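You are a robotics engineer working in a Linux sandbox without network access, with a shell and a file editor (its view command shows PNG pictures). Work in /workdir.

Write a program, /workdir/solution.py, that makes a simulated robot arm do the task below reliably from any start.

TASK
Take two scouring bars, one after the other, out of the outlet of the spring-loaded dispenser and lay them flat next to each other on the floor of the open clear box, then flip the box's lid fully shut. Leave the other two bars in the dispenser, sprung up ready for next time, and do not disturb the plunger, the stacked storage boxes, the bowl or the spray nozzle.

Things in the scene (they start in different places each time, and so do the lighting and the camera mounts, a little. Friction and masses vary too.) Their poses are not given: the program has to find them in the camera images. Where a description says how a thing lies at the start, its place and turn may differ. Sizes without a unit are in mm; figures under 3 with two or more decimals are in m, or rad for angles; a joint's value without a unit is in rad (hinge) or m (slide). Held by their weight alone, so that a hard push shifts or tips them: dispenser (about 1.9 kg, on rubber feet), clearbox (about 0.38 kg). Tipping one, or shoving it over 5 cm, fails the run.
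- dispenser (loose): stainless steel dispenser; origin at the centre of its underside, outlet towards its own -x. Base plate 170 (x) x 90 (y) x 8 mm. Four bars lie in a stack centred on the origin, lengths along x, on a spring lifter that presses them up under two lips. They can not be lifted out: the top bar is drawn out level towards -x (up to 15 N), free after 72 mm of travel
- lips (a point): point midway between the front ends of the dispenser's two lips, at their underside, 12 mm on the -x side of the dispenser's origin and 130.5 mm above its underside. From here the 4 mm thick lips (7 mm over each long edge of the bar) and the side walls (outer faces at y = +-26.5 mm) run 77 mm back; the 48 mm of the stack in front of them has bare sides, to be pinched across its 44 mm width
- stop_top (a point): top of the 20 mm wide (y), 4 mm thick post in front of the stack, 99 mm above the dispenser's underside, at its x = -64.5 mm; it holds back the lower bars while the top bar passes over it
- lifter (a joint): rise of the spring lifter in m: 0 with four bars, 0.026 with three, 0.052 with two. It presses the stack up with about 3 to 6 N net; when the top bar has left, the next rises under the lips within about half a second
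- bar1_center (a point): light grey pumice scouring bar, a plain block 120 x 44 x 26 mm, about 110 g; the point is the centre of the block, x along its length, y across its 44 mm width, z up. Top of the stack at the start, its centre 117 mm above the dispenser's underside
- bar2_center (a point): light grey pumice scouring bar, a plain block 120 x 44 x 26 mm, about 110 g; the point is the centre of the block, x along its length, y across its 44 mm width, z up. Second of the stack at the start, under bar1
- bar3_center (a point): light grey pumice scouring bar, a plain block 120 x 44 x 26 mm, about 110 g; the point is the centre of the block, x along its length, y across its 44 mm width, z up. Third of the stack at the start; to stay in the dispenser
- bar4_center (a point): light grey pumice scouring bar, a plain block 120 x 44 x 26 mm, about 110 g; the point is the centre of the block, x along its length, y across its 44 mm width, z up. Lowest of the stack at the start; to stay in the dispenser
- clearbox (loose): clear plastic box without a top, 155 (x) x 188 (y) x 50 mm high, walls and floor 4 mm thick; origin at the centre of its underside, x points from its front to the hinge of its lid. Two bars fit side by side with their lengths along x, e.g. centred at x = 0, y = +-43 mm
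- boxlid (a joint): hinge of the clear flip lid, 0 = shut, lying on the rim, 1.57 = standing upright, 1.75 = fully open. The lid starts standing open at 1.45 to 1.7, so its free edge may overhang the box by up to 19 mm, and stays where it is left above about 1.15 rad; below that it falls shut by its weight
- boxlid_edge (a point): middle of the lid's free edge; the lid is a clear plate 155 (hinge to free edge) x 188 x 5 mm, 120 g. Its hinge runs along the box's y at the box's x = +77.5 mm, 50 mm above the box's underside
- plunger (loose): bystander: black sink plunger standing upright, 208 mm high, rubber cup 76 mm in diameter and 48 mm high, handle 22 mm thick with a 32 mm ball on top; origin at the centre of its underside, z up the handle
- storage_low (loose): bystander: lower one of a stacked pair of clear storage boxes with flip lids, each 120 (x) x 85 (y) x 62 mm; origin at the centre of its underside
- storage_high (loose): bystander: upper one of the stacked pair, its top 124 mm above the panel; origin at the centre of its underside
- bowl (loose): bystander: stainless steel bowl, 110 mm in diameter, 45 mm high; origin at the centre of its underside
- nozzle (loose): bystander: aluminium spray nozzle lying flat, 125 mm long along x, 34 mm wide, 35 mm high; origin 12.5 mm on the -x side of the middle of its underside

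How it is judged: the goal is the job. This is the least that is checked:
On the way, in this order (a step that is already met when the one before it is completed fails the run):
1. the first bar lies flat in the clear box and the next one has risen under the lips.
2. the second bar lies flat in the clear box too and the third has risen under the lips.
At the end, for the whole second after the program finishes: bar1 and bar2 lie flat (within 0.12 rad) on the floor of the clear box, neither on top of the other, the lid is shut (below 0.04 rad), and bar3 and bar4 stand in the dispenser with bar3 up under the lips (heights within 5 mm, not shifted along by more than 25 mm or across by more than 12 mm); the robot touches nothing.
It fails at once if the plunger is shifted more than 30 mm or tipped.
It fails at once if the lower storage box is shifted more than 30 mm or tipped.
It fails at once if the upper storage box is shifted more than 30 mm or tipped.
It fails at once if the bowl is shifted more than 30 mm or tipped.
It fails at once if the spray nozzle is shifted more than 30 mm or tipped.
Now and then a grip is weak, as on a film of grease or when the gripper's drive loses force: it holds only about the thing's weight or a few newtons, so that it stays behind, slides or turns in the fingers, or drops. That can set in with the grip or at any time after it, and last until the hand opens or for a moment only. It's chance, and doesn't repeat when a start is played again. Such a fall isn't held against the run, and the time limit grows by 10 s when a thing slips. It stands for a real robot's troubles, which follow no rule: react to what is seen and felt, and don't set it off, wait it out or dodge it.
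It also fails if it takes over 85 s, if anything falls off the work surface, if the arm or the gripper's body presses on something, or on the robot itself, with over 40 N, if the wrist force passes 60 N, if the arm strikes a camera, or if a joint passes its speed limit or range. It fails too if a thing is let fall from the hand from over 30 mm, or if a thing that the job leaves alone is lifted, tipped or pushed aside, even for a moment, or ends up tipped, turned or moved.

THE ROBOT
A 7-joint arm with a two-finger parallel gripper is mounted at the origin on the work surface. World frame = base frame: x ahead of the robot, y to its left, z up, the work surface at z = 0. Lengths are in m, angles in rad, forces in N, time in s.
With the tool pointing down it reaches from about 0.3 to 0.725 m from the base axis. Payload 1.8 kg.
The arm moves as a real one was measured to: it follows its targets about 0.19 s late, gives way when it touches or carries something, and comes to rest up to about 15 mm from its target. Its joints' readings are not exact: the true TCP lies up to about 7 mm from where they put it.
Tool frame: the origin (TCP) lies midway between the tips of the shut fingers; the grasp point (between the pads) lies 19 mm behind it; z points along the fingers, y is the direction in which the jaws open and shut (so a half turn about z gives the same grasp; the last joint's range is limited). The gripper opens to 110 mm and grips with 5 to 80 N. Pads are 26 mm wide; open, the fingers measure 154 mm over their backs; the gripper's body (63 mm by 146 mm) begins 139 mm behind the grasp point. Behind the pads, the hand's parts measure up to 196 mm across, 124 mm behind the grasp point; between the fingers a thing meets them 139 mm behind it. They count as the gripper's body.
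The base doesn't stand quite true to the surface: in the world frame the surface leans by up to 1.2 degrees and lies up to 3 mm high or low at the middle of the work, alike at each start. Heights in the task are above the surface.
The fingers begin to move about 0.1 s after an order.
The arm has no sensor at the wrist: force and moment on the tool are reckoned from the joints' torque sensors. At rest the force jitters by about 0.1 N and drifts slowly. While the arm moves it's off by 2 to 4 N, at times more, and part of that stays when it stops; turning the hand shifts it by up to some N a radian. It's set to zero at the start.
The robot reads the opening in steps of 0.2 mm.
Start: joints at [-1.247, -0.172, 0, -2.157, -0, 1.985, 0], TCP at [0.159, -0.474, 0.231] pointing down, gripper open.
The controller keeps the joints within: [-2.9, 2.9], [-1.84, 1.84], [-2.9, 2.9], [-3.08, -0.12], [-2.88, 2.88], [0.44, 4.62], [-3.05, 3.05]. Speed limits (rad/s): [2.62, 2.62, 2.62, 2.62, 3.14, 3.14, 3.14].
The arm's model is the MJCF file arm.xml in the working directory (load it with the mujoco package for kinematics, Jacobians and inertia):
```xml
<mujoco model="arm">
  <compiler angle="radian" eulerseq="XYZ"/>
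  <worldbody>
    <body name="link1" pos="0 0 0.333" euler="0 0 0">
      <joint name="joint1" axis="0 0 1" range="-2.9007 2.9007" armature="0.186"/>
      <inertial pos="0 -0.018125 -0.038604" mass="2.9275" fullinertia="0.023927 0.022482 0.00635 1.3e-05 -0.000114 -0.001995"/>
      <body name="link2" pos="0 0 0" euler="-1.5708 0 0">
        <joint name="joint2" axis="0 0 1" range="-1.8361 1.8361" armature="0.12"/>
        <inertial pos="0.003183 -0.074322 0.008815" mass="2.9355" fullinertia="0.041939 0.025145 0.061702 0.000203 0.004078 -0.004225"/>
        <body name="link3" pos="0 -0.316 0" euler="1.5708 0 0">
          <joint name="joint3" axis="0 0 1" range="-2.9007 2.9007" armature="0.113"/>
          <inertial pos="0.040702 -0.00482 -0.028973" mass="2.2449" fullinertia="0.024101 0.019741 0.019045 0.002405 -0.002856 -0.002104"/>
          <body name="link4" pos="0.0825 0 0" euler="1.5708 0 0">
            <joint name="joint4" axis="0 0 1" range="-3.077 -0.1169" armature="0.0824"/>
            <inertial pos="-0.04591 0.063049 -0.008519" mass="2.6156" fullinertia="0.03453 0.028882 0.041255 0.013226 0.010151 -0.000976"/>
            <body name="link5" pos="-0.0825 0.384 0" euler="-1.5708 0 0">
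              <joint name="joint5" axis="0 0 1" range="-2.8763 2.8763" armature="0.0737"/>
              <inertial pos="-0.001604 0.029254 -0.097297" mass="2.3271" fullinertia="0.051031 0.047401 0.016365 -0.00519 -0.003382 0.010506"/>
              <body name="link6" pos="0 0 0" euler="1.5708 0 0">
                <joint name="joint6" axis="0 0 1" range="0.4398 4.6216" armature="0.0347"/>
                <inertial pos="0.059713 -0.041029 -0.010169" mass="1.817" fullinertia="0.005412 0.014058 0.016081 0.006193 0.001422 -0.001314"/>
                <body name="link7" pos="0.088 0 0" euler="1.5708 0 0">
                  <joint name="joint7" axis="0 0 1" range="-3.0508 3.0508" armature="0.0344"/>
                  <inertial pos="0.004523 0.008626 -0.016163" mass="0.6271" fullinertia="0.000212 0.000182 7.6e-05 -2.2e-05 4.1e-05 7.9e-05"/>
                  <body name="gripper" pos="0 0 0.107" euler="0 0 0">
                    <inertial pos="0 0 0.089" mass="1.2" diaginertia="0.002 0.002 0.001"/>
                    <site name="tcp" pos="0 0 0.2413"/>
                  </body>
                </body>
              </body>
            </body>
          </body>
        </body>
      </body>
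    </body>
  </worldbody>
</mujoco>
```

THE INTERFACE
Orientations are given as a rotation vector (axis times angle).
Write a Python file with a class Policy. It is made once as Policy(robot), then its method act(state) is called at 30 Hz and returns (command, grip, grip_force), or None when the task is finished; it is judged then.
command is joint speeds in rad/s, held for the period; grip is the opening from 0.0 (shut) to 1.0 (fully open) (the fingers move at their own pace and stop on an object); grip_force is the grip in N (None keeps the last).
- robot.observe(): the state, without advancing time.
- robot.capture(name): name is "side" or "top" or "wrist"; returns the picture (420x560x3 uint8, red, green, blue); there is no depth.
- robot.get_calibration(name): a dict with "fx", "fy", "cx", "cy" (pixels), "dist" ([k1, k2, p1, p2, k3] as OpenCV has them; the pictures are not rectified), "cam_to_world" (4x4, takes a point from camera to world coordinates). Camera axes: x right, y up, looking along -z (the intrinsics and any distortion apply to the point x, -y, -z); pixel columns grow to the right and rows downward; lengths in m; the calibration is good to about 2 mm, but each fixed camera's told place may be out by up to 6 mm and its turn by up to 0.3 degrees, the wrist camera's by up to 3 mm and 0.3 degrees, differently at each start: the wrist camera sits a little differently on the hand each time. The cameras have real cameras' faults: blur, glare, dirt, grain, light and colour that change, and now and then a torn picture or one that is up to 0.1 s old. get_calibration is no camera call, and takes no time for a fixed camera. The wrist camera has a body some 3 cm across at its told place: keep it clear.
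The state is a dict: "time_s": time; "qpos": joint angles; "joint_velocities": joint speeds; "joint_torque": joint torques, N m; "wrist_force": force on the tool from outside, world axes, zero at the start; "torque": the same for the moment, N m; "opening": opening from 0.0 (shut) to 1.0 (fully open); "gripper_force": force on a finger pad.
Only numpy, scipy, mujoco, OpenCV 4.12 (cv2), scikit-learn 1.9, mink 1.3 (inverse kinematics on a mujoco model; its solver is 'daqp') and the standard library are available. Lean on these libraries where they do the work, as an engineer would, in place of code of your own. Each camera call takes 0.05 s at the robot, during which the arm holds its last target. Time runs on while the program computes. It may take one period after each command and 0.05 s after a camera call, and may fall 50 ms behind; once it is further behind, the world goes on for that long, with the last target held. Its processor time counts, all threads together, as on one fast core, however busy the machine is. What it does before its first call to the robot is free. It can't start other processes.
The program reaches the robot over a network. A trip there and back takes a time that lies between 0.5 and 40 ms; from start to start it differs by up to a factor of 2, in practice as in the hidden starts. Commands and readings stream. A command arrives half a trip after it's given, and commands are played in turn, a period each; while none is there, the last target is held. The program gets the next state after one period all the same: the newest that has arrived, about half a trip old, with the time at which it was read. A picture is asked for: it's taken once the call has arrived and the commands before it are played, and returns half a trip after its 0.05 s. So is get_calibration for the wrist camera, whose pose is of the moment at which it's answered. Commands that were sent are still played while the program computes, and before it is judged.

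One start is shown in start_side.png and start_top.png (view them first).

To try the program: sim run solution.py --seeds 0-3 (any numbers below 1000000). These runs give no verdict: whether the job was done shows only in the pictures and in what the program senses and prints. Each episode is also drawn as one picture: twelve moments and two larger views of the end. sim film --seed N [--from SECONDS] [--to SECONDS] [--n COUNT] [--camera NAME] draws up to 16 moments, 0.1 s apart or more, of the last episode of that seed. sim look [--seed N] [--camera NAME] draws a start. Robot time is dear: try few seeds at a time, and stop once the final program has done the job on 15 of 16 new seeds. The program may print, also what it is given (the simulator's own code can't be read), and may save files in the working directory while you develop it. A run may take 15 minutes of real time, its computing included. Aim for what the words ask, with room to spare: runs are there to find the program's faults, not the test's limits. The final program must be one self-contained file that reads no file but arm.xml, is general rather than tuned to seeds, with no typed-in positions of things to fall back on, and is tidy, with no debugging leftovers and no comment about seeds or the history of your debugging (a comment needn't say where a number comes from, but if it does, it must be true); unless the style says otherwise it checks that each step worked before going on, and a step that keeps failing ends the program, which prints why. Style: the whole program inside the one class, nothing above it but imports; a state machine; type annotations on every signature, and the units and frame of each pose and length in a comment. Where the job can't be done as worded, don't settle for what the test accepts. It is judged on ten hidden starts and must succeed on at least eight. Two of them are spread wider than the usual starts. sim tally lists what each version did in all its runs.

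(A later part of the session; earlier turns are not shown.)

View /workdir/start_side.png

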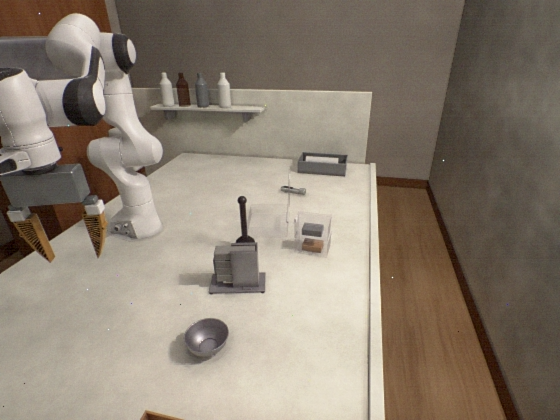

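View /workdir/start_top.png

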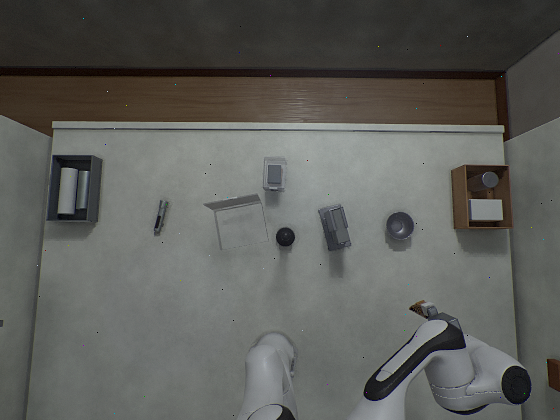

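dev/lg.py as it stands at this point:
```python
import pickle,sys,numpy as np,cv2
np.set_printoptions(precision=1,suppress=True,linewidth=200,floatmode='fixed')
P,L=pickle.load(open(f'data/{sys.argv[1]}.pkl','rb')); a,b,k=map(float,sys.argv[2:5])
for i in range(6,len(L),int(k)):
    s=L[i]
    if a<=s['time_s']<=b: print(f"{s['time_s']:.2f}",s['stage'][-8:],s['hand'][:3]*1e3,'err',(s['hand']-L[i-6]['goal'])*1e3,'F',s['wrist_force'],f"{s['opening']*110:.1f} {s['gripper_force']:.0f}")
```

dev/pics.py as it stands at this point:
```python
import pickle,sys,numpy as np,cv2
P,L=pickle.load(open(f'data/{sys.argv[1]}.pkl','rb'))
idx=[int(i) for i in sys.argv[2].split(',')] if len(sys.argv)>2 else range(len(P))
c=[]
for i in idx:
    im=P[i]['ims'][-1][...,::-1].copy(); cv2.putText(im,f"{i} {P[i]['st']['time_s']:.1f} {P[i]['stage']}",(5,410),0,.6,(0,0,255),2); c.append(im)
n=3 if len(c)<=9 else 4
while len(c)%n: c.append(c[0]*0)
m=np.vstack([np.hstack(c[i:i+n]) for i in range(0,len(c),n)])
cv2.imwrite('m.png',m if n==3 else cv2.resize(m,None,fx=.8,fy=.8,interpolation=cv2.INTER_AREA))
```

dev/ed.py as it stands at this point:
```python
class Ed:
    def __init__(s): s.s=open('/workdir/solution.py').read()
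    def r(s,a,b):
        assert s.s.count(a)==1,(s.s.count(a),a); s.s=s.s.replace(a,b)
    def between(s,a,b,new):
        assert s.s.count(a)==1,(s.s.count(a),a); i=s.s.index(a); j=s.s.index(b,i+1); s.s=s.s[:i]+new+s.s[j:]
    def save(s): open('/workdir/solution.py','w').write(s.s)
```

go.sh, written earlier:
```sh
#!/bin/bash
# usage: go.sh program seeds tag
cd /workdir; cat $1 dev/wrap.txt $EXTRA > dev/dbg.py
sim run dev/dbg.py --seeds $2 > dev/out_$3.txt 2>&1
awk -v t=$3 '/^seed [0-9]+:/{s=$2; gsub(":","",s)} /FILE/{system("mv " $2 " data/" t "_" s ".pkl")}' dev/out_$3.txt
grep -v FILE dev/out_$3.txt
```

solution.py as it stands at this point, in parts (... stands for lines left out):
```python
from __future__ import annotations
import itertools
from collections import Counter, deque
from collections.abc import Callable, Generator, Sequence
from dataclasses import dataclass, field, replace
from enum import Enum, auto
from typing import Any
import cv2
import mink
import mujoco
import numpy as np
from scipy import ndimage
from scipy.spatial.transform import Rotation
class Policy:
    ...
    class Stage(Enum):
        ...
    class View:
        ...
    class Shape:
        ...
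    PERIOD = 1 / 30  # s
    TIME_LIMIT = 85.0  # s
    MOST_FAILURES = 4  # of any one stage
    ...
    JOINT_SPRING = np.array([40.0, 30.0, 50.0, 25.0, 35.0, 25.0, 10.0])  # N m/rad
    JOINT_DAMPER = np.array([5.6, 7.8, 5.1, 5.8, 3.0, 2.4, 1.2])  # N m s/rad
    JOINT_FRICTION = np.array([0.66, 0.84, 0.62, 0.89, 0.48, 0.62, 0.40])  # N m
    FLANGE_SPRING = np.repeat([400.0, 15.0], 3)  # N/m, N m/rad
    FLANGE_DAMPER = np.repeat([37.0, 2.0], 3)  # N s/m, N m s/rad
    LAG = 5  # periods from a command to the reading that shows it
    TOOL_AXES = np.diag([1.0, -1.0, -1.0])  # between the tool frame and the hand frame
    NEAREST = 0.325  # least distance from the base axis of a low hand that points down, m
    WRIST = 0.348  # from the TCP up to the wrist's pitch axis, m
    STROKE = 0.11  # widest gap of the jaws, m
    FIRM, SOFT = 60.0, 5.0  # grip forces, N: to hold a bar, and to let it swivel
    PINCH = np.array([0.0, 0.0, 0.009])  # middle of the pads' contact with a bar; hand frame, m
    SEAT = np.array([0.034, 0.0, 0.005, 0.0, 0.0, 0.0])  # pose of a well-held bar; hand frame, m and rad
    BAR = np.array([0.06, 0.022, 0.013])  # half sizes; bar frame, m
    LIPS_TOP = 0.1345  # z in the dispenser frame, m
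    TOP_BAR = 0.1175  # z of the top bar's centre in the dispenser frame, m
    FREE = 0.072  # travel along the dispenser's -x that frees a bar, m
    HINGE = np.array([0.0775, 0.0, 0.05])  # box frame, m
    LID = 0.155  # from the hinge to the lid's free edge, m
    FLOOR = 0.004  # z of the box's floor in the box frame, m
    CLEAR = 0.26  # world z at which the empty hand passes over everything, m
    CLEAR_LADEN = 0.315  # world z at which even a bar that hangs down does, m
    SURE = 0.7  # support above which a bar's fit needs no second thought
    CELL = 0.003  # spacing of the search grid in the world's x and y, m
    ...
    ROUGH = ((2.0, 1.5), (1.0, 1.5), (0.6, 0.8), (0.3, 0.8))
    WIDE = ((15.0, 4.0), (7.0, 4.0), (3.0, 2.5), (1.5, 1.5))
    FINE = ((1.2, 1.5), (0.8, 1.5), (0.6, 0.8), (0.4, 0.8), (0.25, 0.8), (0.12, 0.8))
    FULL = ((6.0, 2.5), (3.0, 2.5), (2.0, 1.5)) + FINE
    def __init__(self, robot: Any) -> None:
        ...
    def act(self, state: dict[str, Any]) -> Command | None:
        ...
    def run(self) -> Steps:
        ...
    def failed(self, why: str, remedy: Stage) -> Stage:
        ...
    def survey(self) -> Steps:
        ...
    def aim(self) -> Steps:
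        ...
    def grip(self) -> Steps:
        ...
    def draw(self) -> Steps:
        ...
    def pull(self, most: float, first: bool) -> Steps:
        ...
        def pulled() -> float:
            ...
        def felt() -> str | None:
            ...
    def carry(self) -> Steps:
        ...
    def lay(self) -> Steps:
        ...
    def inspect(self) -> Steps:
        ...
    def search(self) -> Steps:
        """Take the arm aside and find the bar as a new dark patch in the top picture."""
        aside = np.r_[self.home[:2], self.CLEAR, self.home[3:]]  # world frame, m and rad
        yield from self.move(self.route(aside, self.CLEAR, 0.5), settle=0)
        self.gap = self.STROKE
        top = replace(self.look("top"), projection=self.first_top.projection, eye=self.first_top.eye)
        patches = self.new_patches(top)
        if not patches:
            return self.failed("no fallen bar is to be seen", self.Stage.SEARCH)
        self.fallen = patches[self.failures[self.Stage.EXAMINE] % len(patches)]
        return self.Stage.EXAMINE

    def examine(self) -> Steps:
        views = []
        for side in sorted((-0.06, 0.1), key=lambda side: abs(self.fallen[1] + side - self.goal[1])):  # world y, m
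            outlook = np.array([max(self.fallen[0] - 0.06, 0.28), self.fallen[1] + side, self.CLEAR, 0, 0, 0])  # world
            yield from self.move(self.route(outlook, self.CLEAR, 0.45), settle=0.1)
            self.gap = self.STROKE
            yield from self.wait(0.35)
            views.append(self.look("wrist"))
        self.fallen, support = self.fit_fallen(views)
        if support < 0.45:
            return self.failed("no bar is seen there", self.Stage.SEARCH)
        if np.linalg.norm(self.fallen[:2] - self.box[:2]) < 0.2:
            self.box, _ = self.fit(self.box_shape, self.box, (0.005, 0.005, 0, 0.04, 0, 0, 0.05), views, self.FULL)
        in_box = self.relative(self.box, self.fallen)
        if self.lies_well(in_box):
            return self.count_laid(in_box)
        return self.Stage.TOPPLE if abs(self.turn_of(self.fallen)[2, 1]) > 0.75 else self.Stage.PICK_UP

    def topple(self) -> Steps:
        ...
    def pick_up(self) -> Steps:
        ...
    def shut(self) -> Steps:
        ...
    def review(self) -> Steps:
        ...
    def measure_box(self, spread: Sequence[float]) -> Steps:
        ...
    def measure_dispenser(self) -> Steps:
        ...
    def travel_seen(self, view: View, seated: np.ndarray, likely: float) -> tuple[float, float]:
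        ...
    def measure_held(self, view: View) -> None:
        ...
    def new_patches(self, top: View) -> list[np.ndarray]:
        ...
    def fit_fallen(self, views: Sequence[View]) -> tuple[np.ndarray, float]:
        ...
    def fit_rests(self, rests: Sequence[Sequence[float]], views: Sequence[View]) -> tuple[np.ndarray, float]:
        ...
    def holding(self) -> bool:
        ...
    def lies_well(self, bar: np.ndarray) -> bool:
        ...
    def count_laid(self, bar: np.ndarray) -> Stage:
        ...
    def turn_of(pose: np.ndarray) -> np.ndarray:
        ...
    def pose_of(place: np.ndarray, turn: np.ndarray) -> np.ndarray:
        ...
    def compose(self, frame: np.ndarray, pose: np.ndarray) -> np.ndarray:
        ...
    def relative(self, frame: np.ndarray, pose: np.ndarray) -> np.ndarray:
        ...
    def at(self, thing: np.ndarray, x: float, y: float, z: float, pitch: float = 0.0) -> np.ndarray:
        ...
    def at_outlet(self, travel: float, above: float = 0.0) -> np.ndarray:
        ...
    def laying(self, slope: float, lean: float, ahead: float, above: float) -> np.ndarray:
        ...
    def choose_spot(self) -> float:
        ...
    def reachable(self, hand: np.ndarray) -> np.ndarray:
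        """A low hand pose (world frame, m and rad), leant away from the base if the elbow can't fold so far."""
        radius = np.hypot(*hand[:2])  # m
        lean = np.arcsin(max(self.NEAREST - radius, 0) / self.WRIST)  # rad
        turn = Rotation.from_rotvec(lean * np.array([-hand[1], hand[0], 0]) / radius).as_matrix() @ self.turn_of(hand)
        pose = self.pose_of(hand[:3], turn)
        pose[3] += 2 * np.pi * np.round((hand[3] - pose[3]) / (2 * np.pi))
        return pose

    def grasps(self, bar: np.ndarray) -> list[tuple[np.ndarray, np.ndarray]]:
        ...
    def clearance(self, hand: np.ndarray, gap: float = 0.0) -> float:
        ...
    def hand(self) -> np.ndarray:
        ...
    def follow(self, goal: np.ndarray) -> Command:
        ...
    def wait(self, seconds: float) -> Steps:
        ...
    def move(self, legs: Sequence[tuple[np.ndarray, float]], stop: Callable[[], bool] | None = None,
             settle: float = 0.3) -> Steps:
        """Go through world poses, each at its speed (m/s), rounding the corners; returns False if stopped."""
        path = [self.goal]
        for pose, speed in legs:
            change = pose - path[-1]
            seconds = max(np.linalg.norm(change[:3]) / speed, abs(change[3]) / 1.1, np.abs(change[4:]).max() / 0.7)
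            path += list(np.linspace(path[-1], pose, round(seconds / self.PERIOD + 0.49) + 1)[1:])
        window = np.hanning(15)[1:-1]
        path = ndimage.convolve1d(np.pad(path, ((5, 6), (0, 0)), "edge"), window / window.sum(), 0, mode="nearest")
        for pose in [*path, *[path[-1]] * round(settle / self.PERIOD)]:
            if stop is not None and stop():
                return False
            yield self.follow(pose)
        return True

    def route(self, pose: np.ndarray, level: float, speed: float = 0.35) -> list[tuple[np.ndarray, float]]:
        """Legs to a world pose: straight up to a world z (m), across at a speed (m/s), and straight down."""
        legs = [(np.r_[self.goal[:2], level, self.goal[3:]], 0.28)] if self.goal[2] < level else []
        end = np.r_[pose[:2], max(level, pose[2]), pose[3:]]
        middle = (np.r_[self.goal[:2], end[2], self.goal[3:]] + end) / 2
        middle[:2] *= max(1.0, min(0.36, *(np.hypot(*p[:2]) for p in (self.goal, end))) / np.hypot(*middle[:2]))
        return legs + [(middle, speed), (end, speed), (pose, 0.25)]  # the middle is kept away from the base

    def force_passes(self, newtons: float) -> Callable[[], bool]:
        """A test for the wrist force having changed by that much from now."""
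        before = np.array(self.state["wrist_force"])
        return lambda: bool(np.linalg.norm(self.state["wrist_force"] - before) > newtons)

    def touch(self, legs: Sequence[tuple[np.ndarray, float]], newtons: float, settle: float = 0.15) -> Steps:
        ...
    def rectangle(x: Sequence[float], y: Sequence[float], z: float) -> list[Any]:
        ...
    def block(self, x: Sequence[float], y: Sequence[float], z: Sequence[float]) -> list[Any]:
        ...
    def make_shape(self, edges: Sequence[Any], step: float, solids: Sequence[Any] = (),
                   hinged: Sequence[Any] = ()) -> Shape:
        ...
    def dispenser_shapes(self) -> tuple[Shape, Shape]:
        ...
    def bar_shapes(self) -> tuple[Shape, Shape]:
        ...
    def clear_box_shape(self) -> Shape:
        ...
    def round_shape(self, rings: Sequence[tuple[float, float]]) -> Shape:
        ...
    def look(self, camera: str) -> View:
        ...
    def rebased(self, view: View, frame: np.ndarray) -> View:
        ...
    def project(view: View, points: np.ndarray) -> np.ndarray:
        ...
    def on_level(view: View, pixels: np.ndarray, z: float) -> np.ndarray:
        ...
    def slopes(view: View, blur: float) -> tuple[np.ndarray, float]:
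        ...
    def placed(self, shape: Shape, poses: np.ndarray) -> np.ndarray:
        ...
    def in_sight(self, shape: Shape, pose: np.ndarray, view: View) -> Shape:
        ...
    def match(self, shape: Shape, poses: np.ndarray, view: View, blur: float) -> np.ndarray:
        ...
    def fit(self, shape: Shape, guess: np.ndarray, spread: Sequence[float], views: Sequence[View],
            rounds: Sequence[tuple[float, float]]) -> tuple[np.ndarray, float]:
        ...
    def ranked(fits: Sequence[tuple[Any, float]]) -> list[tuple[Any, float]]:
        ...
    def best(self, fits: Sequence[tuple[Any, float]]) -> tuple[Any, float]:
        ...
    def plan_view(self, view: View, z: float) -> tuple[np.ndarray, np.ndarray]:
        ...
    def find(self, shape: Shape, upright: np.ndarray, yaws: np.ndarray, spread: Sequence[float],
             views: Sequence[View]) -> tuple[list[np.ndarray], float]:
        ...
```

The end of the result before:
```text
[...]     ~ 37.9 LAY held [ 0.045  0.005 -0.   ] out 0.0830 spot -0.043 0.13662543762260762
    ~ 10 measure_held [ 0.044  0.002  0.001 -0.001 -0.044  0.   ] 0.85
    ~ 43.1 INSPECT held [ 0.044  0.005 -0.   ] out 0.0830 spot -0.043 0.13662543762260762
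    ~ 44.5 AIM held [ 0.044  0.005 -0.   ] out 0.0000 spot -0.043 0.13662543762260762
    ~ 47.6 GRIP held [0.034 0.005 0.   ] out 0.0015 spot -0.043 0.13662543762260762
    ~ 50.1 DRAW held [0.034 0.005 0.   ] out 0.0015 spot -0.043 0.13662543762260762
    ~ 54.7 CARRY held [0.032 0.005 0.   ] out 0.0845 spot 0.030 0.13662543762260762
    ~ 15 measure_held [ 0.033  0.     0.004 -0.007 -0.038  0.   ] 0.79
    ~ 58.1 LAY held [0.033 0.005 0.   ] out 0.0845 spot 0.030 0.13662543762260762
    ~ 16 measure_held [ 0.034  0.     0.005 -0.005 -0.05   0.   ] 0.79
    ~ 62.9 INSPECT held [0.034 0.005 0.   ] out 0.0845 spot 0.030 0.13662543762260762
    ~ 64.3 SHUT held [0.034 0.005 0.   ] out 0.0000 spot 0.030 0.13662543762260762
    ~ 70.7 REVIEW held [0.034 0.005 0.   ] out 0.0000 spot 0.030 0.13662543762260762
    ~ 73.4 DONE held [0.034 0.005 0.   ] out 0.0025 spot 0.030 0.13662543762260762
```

```bash
cd /workdir; python dev/lg.py f_6 46 60 8; python dev/lg.py g_10 19.6 21.3 2 | cut -c1-12,90-;  python dev/pics.py f_6 $(python -c "
import pickle;P=pickle.load(open('data/f_6.pkl','rb'))[0];print(','.join(str(i) for i,p in enumerate(P) if p['stage'] in('SEARCH','EXAMINE')))"); sim film --seed 6 --from 50 --to 60 --n 12 --camera wrist
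```

View /workdir/m.png

```text
46.21 EXAMINE [282.1 230.8 261.3] err [ 2.1 13.7  1.3 -0.3  0.0  2.8] F [-5.3 -0.2  1.2] 109.9 0
46.48 EXAMINE [280.1 281.8 260.2] err [ 0.1 -0.3  0.2 -1.0  1.4  0.9] F [-5.2 -0.0  0.4] 109.9 0
46.74 EXAMINE [279.0 283.6 259.6] err [-1.0 -0.3 -0.4 -0.0  0.9  0.2] F [-6.0 -1.4 -0.1] 109.9 0
48.12 PICK_UP [279.3 283.9 259.9] err [-0.7 -0.0 -0.1 -0.5  0.4  0.7] F [-6.0 -2.2 -0.0] 103.1 0
48.39 PICK_UP [278.3 280.9 259.9] err [ -0.7  -0.5  -0.1 -35.3   0.1   1.7] F [-4.6  0.1  1.3] 66.3 0
48.66 PICK_UP [275.2 269.7 260.0] err [ -0.3  -3.4  -0.0 -40.8  -2.0  -0.5] F [-4.3 -0.5 -0.7] 65.9 0
48.92 PICK_UP [271.1 261.8 260.1] err [ -0.9  -2.7   0.1 -40.1  -1.7   0.3] F [-3.4  0.7 -0.5] 65.9 0
49.19 PICK_UP [267.6 253.1 259.8] err [ -0.7  -2.7  -0.2 -40.0  -1.5  -0.1] F [-1.8 -0.0  0.6] 65.9 0
49.46 PICK_UP [264.0 244.6 259.9] err [ -0.9  -2.6  -0.1 -39.8  -1.2   0.2] F [-0.2  0.9 -0.2] 65.9 0
49.73 PICK_UP [260.3 236.1 259.9] err [ -0.9  -2.5  -0.1 -39.6  -0.9   0.3] F [-0.6 -0.8 -1.0] 65.9 0
49.99 PICK_UP [256.8 227.6 259.9] err [ -0.9  -2.4  -0.1 -39.3  -0.7   0.4] F [ 1.4 -1.3 -0.1] 65.9 0
50.26 PICK_UP [253.6 218.6 259.9] err [ -0.5  -2.7  -0.1 -38.9  -1.0   2.4] F [ 1.7 -2.0 -0.3] 65.9 0
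50.52 PICK_UP [262.0 192.7 259.5] err [ 11.4 -20.0  -0.5  11.5   3.3 -20.3] F [ 1.8 -3.4  0.4] 65.9 0
50.79 PICK_UP [274.1 137.6 256.6] err [ 27.2 -66.6  -3.4  38.9  12.9 -89.0] F [ 2.5 -4.5  1.1] 65.9 0
51.06 PICK_UP [268.3 112.8 227.3] err [  23.9  -85.2  -14.3  108.6   12.9 -128.5] F [ 0.8 -6.3  1.6] 65.9 0
51.33 PICK_UP [272.0 118.4 160.9] err [  27.7  -79.3  -19.1  106.7    8.5 -136.9] F [ 0.9 -4.8 -1.1] 65.9 0
51.59 PICK_UP [272.8 130.7  91.5] err [  28.5  -66.9  -24.5  101.1    3.7 -146.8] F [ 1.6 -4.9 -1.5] 65.9 0
51.86 PICK_UP [271.9 139.0  56.0] err [  27.6  -58.6  -21.0   91.8    7.6 -150.7] F [ 0.9 -5.0 -0.7] 65.9 0
52.12 PICK_UP [271.0 139.3  54.7] err [  26.7  -58.4  -21.3   88.2    8.2 -153.1] F [ 1.9 -5.0 -0.4] 65.9 0
52.39 PICK_UP [267.9 151.4  60.8] err [  23.7  -46.3  -14.7   99.8   10.4 -140.9] F [ 2.4 -6.3 -1.2] 65.9 0
52.66 PICK_UP [257.5 178.4  71.7] err [ 13.3 -19.2  -1.2  73.2  10.1 -67.5] F [ 2.2 -3.7  0.3] 65.9 0
52.92 PICK_UP [241.5 199.9  70.2] err [-2.6  2.4  0.1 29.7 -1.8 -3.0] F [ 1.6 -1.8 -0.5] 65.9 0
53.19 PICK_UP [242.0 199.1  66.2] err [-2.1  1.7 -1.1 55.2  1.9 -6.6] F [ 2.2 -1.9  1.3] 65.9 0
53.46 PICK_UP [242.9 197.8  64.1] err [-1.1  0.4 -0.4 51.0  3.9 -4.5] F [ 1.5 -0.7  1.1] 65.9 0
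53.73 PICK_UP [243.1 197.3  62.0] err [-0.8 -0.0  0.3 50.4  5.2 -1.1] F [-0.4  0.0  0.1] 65.9 0
53.99 PICK_UP [242.9 197.4  58.9] err [-0.9  0.1 -0.0 50.7  4.5  0.2] F [-0.8  0.5  0.4] 65.9 0
54.26 PICK_UP [243.9 196.4  56.2] err [ 0.2 -0.8  0.1 50.9  1.0  1.3] F [-2.8  0.1  0.1] 65.9 0
54.52 PICK_UP [244.9 195.2  53.5] err [ 1.2 -1.9  0.2 52.8 -4.7 -0.4] F [-4.0  0.7  0.6] 65.9 0
54.79 PICK_UP [244.7 195.5  50.8] err [ 1.1 -1.6  0.3 52.2 -4.5 -1.0] F [-4.7 -1.9  0.3] 65.9 0
55.06 PICK_UP [244.8 195.6  47.2] err [ 1.3 -1.4 -0.6 51.4 -2.2 -3.1] F [-6.9 -1.8  0.9] 65.9 0
55.33 PICK_UP [244.7 195.7  44.5] err [ 1.3 -1.2 -0.5 50.7 -1.3 -3.3] F [-6.6 -2.3  0.4] 65.9 0
55.59 PICK_UP [244.5 195.7  41.7] err [ 1.1 -1.2 -0.4 49.9 -1.2 -3.1] F [-6.7 -4.1  0.1] 65.9 0
55.86 PICK_UP [244.7 196.0  39.3] err [ 1.4 -0.8 -0.1 49.1 -0.4 -3.0] F [-7.2 -5.1  0.7] 65.9 0
56.12 PICK_UP [244.7 196.1  36.5] err [ 1.5 -0.6 -0.1 48.3  0.3 -2.4] F [-6.2 -6.4  1.0] 65.9 0
56.39 PICK_UP [244.4 196.0  33.6] err [ 1.3 -0.7 -0.2 47.5  0.7 -1.8] F [-4.9 -7.1  0.5] 65.9 0
56.66 PICK_UP [244.4 196.1  30.9] err [ 1.4 -0.5 -0.1 46.6  0.7 -1.7] F [-4.4 -7.9  1.2] 65.9 0
56.92 PICK_UP [244.2 195.9  28.1] err [ 1.3 -0.6 -0.1 44.1 -1.0 -0.9] F [-0.9 -7.7  0.3] 65.9 0
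57.19 PICK_UP [243.1 197.2  25.3] err [ 0.3  0.7 -0.1 41.4 -5.4 -2.1] F [-2.2 -7.4 -0.5] 65.9 0
57.46 PICK_UP [242.8 197.3  22.5] err [-0.0  0.8 -0.2 40.9 -5.2 -3.5] F [-0.9 -8.1  0.1] 65.9 0
57.73 PICK_UP [245.1 198.6  21.5] err [ 2.4  2.2  1.7 40.1  0.4 -8.6] F [ 0.7 -7.5  1.0] 65.9 1
57.99 PICK_UP [246.7 200.3  20.8] err [    4.0     4.0     3.7 -6252.9     7.3   -11.1] F [ 1.5 -6.9  3.8] 65.9 2
58.26 PICK_UP [246.9 200.5  20.6] err [    4.3     4.2     4.6 -6285.7     9.1   -10.7] F [ 1.9 -3.9  5.0] 65.9 2
58.52 PICK_UP [247.0 200.5  20.4] err [    4.4     4.2     4.4 -6283.8     9.4    -9.7] F [ 1.9 -3.7  6.2] 65.9 3
58.79 PICK_UP [248.2 200.8  21.2] err [    5.6     4.6     5.2 -6277.3    13.2    -7.6] F [ 0.6 -5.7 10.3] 3.1 5
59.06 PICK_UP [248.2 200.8  21.2] err [    5.6     4.5     5.2 -6277.2    13.1    -7.5] F [ 1.1 -5.6 10.4] 0.4 5
59.33 PICK_UP [246.2 199.3  19.5] err [    3.6     3.0     3.5 -6276.9     8.4    -5.3] F [ 0.9 -9.3 16.4] 54.0 8
59.59 EXAMINE [245.7 198.9  19.4] err [    3.1     2.6     3.4 -6276.9     7.2    -4.8] F [ 2.2 -8.7 16.1] 65.9 8
59.86 EXAMINE [234.8 190.2  39.3] err [   -7.8    -6.1     2.5 -6277.3   -20.0     6.9] F [ 1.6 -6.1 -2.2] 65.9 0
19.66 CARRY .3 60
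19.73 CARRY .3 60
19.79 CARRY .3 5
19.86 CARRY .3 5
19.93 CARRY .5] 43.3 5
19.99 CARRY .5] 43.6 2
20.06 CARRY .0] 43.6 1
20.12 CARRY .4] 43.6 1
20.19 CARRY .4] 43.6 1
20.26 CARRY .5] 43.6 1
20.32 CARRY .5] 43.6 0
20.39 CARRY .6] 43.6 0
20.46 CARRY .5] 43.6 0
20.52 CARRY .2] 43.6 0
20.59 CARRY .7] 43.6 0
20.66 CARRY .0] 43.6 0
20.73 CARRY .5] 43.6 0
20.79 CARRY .5] 43.6 0
20.86 CARRY .6] 43.6 0
20.93 CARRY .2] 43.6 0
20.99 CARRY .4] 43.6 0
21.06 CARRY   0.2] 42.0 0
21.12 CARRY  -0.4] 23.8 0
21.19 CARRY   0.4] 6.3 0
21.26 CARRY   0.0] 1.5 0
picture: /workdir/pics/part_0_6.png
```

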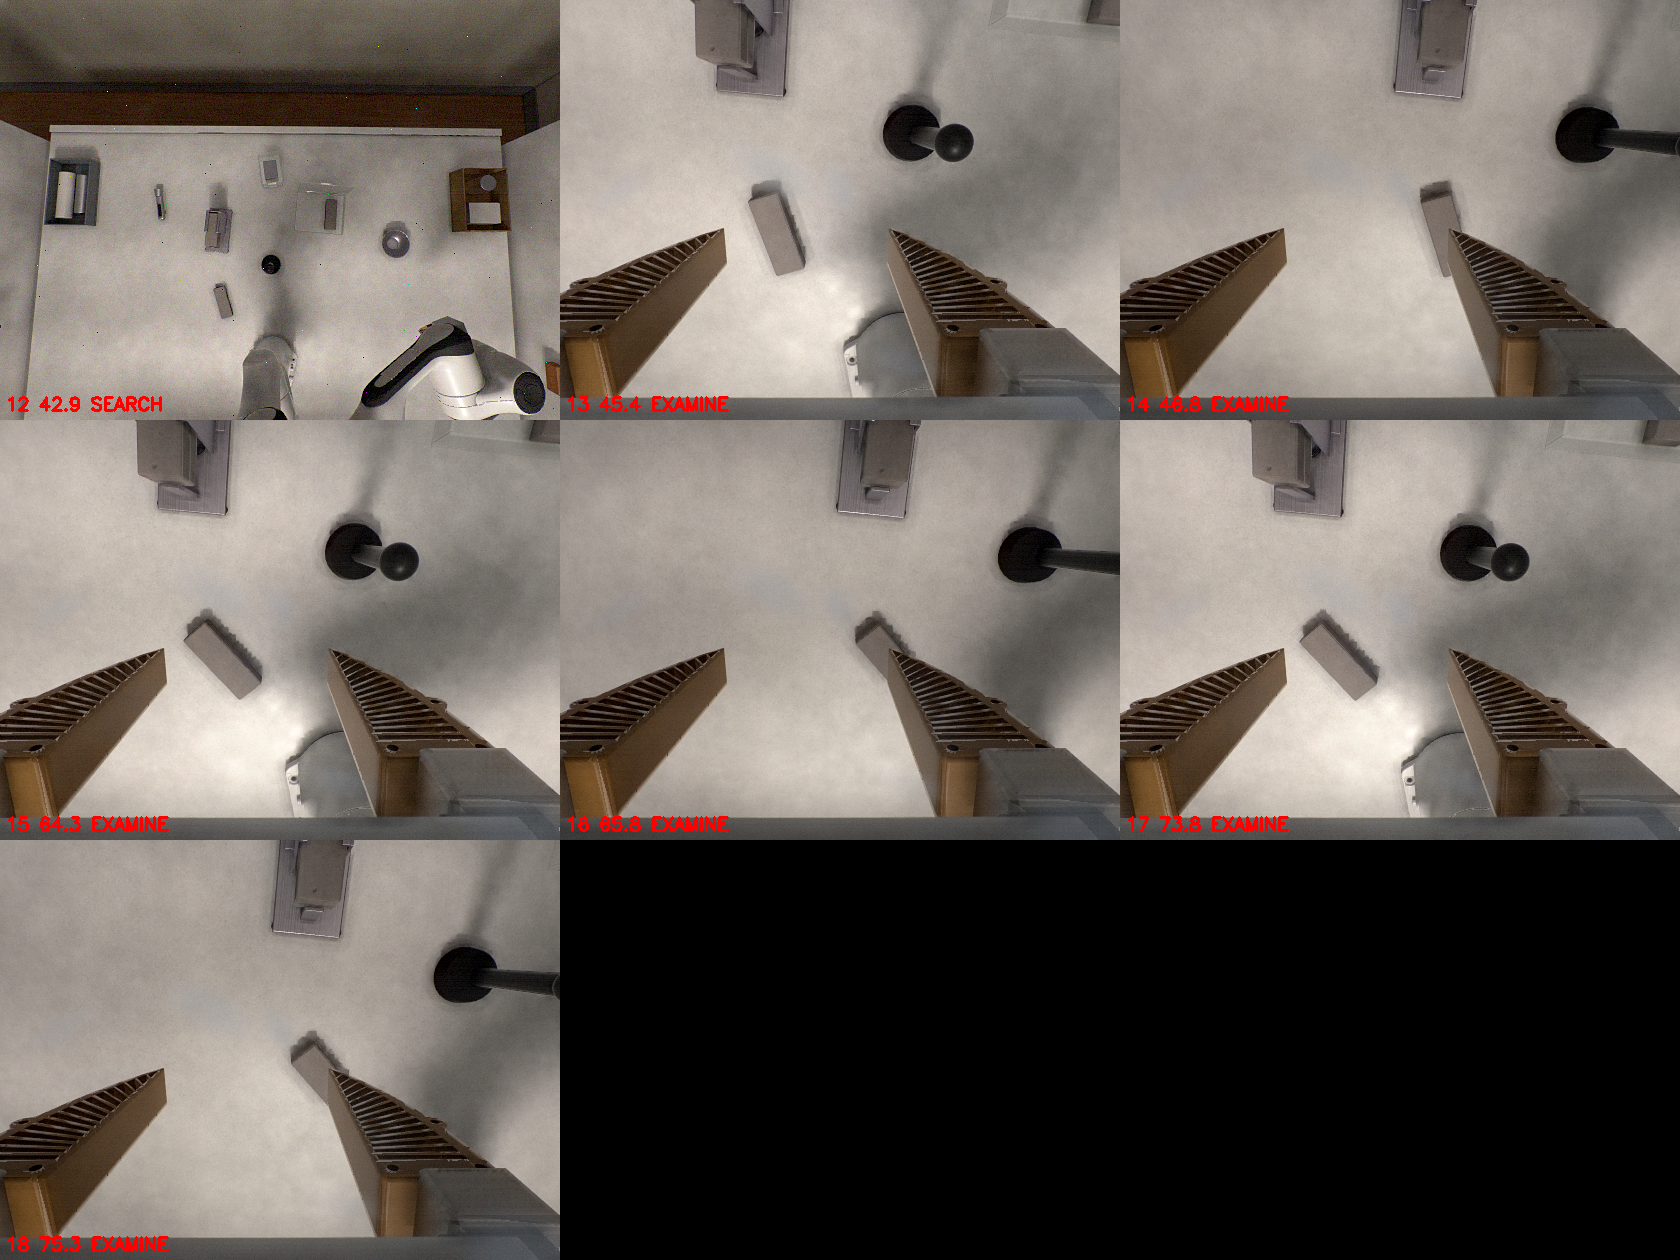

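```bash
cd /workdir; cat > dev/e6.py <<'E'
from ed import Ed
e=Ed()
e.r('''        pose = self.pose_of(hand[:3], turn)
        pose[3] += 2 * np.pi * np.round((hand[3] - pose[3]) / (2 * np.pi))
        return pose
''','''        return self.pose_of(hand[:3], turn)
''')
e.r('''            change = pose - path[-1]
''','''            turns = np.round((np.arctan2(pose[1], pose[0]) - pose[3]) / (2 * np.pi))
            pose = pose + (0, 0, 0, 2 * np.pi * turns, 0, 0)  # the yaw that the last joint can take
            change = pose - path[-1]
''')
e.r("abs(change[3]) / 1.1","abs(change[3]) / 1.4")
e.between("        end = np.r_[pose[:2], max(level","    def force_passes",'''        end = np.r_[pose[:2], max(level, pose[2]), pose[3:]]
        return legs + [(end, speed), (pose, 0.25)]

''')
e.r('''            path += list(np.linspace(path[-1], pose, round(seconds / self.PERIOD + 0.49) + 1)[1:])
''','''            line = np.linspace(path[-1], pose, round(seconds / self.PERIOD + 0.49) + 1)
            radii = np.hypot(line[:, 0], line[:, 1])  # m
            line[:, :2] *= np.maximum(min(radii[0], radii[-1], self.NEAREST) / radii, 1)[:, None]  # skirt the base
            path += list(line[1:])
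''')
e.between("            outlook = np.array([max(self.fallen[0]","            self.gap = self.STROKE\n            yield from self.wait(0.35)",'''            place = self.fallen[:2] + (-0.06, side)  # world frame, m
            outlook = self.reachable(np.r_[place * max(1, 0.25 / np.hypot(*place)), self.CLEAR, 0, 0, 0])
            yield from self.move(self.route(outlook, self.CLEAR, 0.45), settle=0.1)
''')
e.r('"""A low hand pose (world frame, m and rad), leant away from the base if the elbow can\'t fold so far."""','"""A hand pose (world frame, m and rad), leant away from the base if it is too near for the elbow."""')
e.save()
E
python dev/e6.py; cat > dev/turn.txt <<'E'
_Q = Policy
class Policy(_Q):
    def inject(s, out):
        if s.stage.name == 'CARRY' and 0.8 < s.state['time_s'] - s.t0 < 0.8 + (0.43, 0.34)[len(s.laid)] and not s.failures[s.Stage.CARRY]:
            return out[0], 0.04365 / .11, 5.0
        return out
E
EXTRA=dev/drop.txt dev/go.sh solution.py 6 h;  EXTRA=dev/turn.txt dev/go.sh solution.py 10-11 i; grep -E "held|inspect" dev/out_i.txt | cut -c1-90; python dev/pics.py i_10 $(python -c "
import pickle;P=pickle.load(open('data/i_10.pkl','rb'))[0];print(','.join(str(i) for i,p in enumerate(P) if p['stage'] in('CARRY','LAY','INSPECT','EXAMINE')))")
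```

View /workdir/m.png

```text
seed 6: ran (77.23 s, 2.4 s of it while the program computed)
  peaks (forces smoothed over 0.04 s; joint_speed as a share of its limit): {'wrist_N': 8.15, 'joint_speed': 0.71}
  printed:
    DROPPED 38.8417 [ 0.366  0.228  0.224 -0.089 -0.002  0.   ]
    41.3 s, CARRY: the bar fell; on to SEARCH.
    fallen (array([ 0.205,  0.187,  0.004, -2.789,  0.   , -0.1  ]), 0.8133094906806946)
    Done: two bars lie in the box and its lid is shut.
seed 6 drawn, picture: /workdir/pics/film_34_6.png
1 run
seed 10: ran (89.77 s, 3.84 s of it while the program computed)
  peaks (forces smoothed over 0.04 s; joint_speed as a share of its limit): {'wrist_N': 24.91, 'joint_speed': 0.38}
  printed:
    33.5 s, INSPECT: the bar doesn't seem to lie flat at its spot; on to EXAMINE.
    fallen (array([ 0.546, -0.28 ,  0.044,  0.226,  0.511,  0.   ]), 0.7657084465026855)
    61.1 s, DRAW: the grip has gone weak; on to AIM.
    No time is left to look at the dispenser again.
    Done: two bars lie in the box and its lid is shut.
seed 11: ran (69.55 s, 2.81 s of it while the program computed)
  peaks (forces smoothed over 0.04 s; joint_speed as a share of its limit): {'wrist_N': 16.16, 'joint_speed': 0.58}
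  printed:
    32.8 s, INSPECT: the bar doesn't seem to lie flat at its spot; on to EXAMINE.
    fallen (array([ 0.331, -0.33 ,  0.016, -0.284,  0.   ,  0.   ]), 0.8070667386054993)
    Done: two bars lie in the box and its lid is shut.
seed 10 drawn, picture: /workdir/pics/film_36_10.png
seed 11 drawn, picture: /workdir/pics/film_36_11.png
2 run
    ~ 0.0 SURVEY held [0.034 0.005 0.   ] out 0.0000 spot 0.000 None
    ~ 5.2 AIM held [0.034 0.005 0.   ] out 0.0000 spot 0.000 None
    ~ 11.7 GRIP held [0.034 0.005 0.   ] out -0.0005 spot 0.000 0.1366590087656366
    ~ 13.7 DRAW held [0.034 0.005 0.   ] out -0.0005 spot 0.000 0.1366590087656366
    ~ 18.4 CARRY held [0.032 0.005 0.   ] out 0.0825 spot -0.043 0.1366590087656366
    ~ 6 measure_held [ 0.036 -0.001  0.004  0.001 -0.001  0.   ] 0.24
    ~ 6 measure_held [-0.014  0.    -0.021 -0.002  1.818  0.   ] 0.37
    ~ 6 measure_held [-0.025 -0.    -0.044 -0.005  1.764  0.   ] 0.53
    ~ 6 measure_held [-0.003 -0.003 -0.051 -0.002  1.787  0.   ] 0.24
    ~ 6 measure_held [ 0.06  -0.002  0.017  0.001 -0.251  0.   ] 0.34
    ~ 22.0 LAY held [-0.025 -0.044  1.764] out 0.0825 spot -0.043 0.1366590087656366
    ~ 7 measure_held [-0.026 -0.002 -0.044  0.006  1.824  0.   ] 0.59
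    ~ 7 measure_held [-0.018 -0.    -0.04  -0.     1.836  0.   ] 0.35
    ~ 7 measure_held [-0.012 -0.002 -0.022  0.018  1.81   0.   ] 0.44
    ~ 7 measure_held [-0.02 -0.   -0.04 -0.    1.87  0.  ] 0.37
    ~ 7 measure_held [-0.025 -0.001 -0.057  0.005  1.87   0.   ] 0.32
    ~ 32.1 INSPECT held [-0.026 -0.044  1.764] out 0.0825 spot -0.043 0.1366590087656366
    ~ 8 inspect [-0.033 -0.036  0.022 -0.02   0.     0.   ] 0.91
    ~ 33.5 EXAMINE held [-0.026 -0.044  1.764] out 0.0825 spot -0.043 0.1366590087656366
    ~ 36.3 PICK_UP held [ 0.037 -0.016  0.511] out 0.0825 spot -0.043 0.1366590087656366
    ~ 41.8 CARRY held [ 0.037 -0.016  0.511] out 0.0825 spot -0.043 0.1366590087656366
    ~ 11 measure_held [ 0.035  0.001 -0.016  0.001  0.427  0.   ] 0.27
    ~ 11 measure_held [-0.008  0.002 -0.053  0.011  1.571  0.   ] 0.72
    ~ 11 measure_held [-0.005  0.001 -0.045  0.007  1.59   0.   ] 0.72
    ~ 11 measure_held [-0.004  0.    -0.043  0.005  1.593  0.   ] 0.7
    ~ 11 measure_held [-0.003 -0.001 -0.034 -0.004  1.593  0.   ] 0.66
    ~ 43.9 LAY held [-0.008 -0.053  1.571] out 0.0825 spot -0.043 0.1366590087656366
    ~ 12 measure_held [-0.007  0.001 -0.05   0.002  1.588  0.   ] 0.73
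    ~ 53.4 INSPECT held [-0.007 -0.053  1.571] out 0.0825 spot -0.043 0.1366590087656366
    ~ 13 inspect [-0.017 -0.041  0.013 -0.011  0.     0.   ] 0.92
    ~ 54.7 AIM held [-0.007 -0.053  1.571] out 0.0000 spot -0.043 0.1366590087656366
    ~ 57.9 GRIP held [0.034 0.005 0.   ] out 0.0015 spot -0.043 0.1366590087656366
    ~ 60.3 DRAW held [0.034 0.005 0.   ] out 0.0015 spot -0.043 0.1366590087656366
    ~ 61.1 AIM held [0.034 0.005 0.   ] out 0.0015 spot -0.043 0.1366590087656366
    ~ 62.4 GRIP held [0.034 0.005 0.   ] out 0.0005 spot -0.043 0.1366590087656366
    ~ 64.8 DRAW held [0.034 0.005 0.   ] out 0.0005 spot -0.043 0.1366590087656366
    ~ 69.4 CARRY held [0.036 0.005 0.   ] out 0.0795 spot 0.030 0.1366590087656366
    ~ 18 measure_held [ 0.033  0.     0.006  0.007 -0.037  0.   ] 0.46
    ~ 18 measure_held [ 0.017  0.001 -0.028  0.011  0.925  0.   ] 0.68
    ~ 18 measure_held [ 0.017  0.001 -0.031  0.01   0.912  0.   ] 0.69
    ~ 18 measure_held [ 0.017  0.001 -0.031  0.012  0.871  0.   ] 0.69
    ~ 18 measure_held [ 0.017  0.001 -0.028  0.01   0.928  0.   ] 0.68
    ~ 72.9 LAY held [ 0.017 -0.031  0.912] out 0.0795 spot 0.030 0.1366590087656366
    ~ 19 measure_held [ 0.016  0.001 -0.031  0.007  0.917  0.   ] 0.68
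    ~ 19 measure_held [ 0.016  0.001 -0.032 -0.001  0.859  0.   ] 0.69
    ~ 19 measure_held [ 0.016  0.001 -0.03   0.01   0.921  0.   ] 0.65
    ~ 19 measure_held [ 0.014 -0.001 -0.017  0.005  0.837  0.   ] 0.55
    ~ 19 measure_held [ 0.016  0.001 -0.03   0.008  0.922  0.   ] 0.67
    ~ 80.9 INSPECT held [ 0.016 -0.031  0.912] out 0.0795 spot 0.030 0.1366590087656366
    ~ 20 inspect [-0.002  0.029  0.011 -0.004  0.     0.   ] 0.82
    ~ 82.2 SHUT held [ 0.016 -0.031  0.912] out 0.0000 spot 0.030 0.1366590087656366
    ~ 88.5 DONE held [ 0.016 -0.031  0.912] out 0.0000 spot 0.030 0.1366590087656366
    ~ 0.0 SURVEY held [0.034 0.005 0.   ] out 0.0000 spot 0.000 None
    ~ 5.3 AIM held [0.034 0.005 0.   ] out 0.0000 spot 0.000 None
    ~ 11.7 GRIP held [0.034 0.005 0.   ] out 0.0000 spot 0.000 0.13534835526069808
    ~ 13.8 DRAW held [0.034 0.005 0.   ] out 0.0000 spot 0.000 0.13534835526069808
    ~ 18.4 CARRY held [0.034 0.005 0.   ] out 0.0810 spot -0.043 0.13534835526069808
    ~ 6 measure_held [ 0.036  0.     0.009 -0.008  0.026  0.   ] 0.18
    ~ 6 measure_held [-0.019 -0.002 -0.055 -0.003  1.576  0.   ] 0.68
    ~ 6 measure_held [-0.016 -0.003 -0.044 -0.006  1.58   0.   ] 0.68
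    ~ 6 measure_held [-0.009 -0.003 -0.026 -0.007  1.638  0.   ] 0.54
    ~ 6 measure_held [ 0.057 -0.004  0.017 -0.006 -0.232  0.   ] 0.32
    ~ 21.8 LAY held [-0.019 -0.055  1.576] out 0.0810 spot -0.043 0.13534835526069808
    ~ 7 measure_held [-0.019 -0.003 -0.052 -0.002  1.612  0.   ] 0.65
    ~ 7 measure_held [-0.02  -0.002 -0.055 -0.004  1.613  0.   ] 0.65
    ~ 7 measure_held [-0.008 -0.006 -0.054 -0.004  1.819  0.   ] 0.49
    ~ 7 measure_held [-0.007 -0.006 -0.057 -0.009  1.798  0.   ] 0.53
    ~ 7 measure_held [-0.009 -0.002 -0.024  0.001  1.673  0.   ] 0.41
    ~ 31.4 INSPECT held [-0.019 -0.055  1.576] out 0.0810 spot -0.043 0.13534835526069808
    ~ 8 inspect [-0.022 -0.049  0.009 -0.038  0.     0.   ] 0.92
    ~ 32.8 EXAMINE held [-0.019 -0.055  1.576] out 0.0810 spot -0.043 0.13534835526069808
    ~ 35.6 AIM held [-0.019 -0.055  1.576] out 0.0000 spot -0.043 0.13534835526069808
    ~ 39.0 GRIP held [0.034 0.005 0.   ] out 0.0005 spot -0.043 0.13534835526069808
    ~ 41.5 DRAW held [0.034 0.005 0.   ] out 0.0005 spot -0.043 0.13534835526069808
    ~ 46.1 CARRY held [0.032 0.005 0.   ] out 0.0845 spot 0.028 0.13534835526069808
    ~ 14 measure_held [0.035 0.001 0.01  0.005 0.024 0.   ] 0.35
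    ~ 14 measure_held [ 0.018 -0.002 -0.026  0.006  0.833  0.   ] 0.81
    ~ 14 measure_held [ 0.019 -0.002 -0.025  0.009  0.837  0.   ] 0.8
    ~ 14 measure_held [ 0.019 -0.002 -0.024  0.011  0.84   0.   ] 0.8
    ~ 14 measure_held [ 0.018 -0.002 -0.026  0.007  0.832  0.   ] 0.8
    ~ 49.4 LAY held [ 0.018 -0.026  0.833] out 0.0845 spot 0.028 0.13534835526069808
    ~ 15 measure_held [ 0.017 -0.002 -0.027  0.001  0.814  0.   ] 0.67
    ~ 15 measure_held [ 0.016 -0.001 -0.03  -0.003  0.77   0.   ] 0.67
    ~ 15 measure_held [ 0.018 -0.002 -0.025  0.008  0.844  0.   ] 0.75
    ~ 15 measure_held [ 0.017 -0.002 -0.029 -0.001  0.789  0.   ] 0.65
    ~ 15 measure_held [ 0.016 -0.003 -0.02  -0.003  0.747  0.   ] 0.58
    ~ 57.4 INSPECT held [ 0.017 -0.026  0.833] out 0.0845 spot 0.028 0.13534835526069808
    ~ 16 inspect [-0.004  0.015  0.011 -0.009  0.     0.   ] 0.88
    ~ 58.7 SHUT held [ 0.017 -0.026  0.833] out 0.0000 spot 0.028 0.13534835526069808
    ~ 65.2 REVIEW held [ 0.017 -0.026  0.833] out 0.0000 spot 0.028 0.13534835526069808
    ~ 67.8 DONE held [ 0.017 -0.026  0.833] out 0.0010 spot 0.028 0.13534835526069808
```

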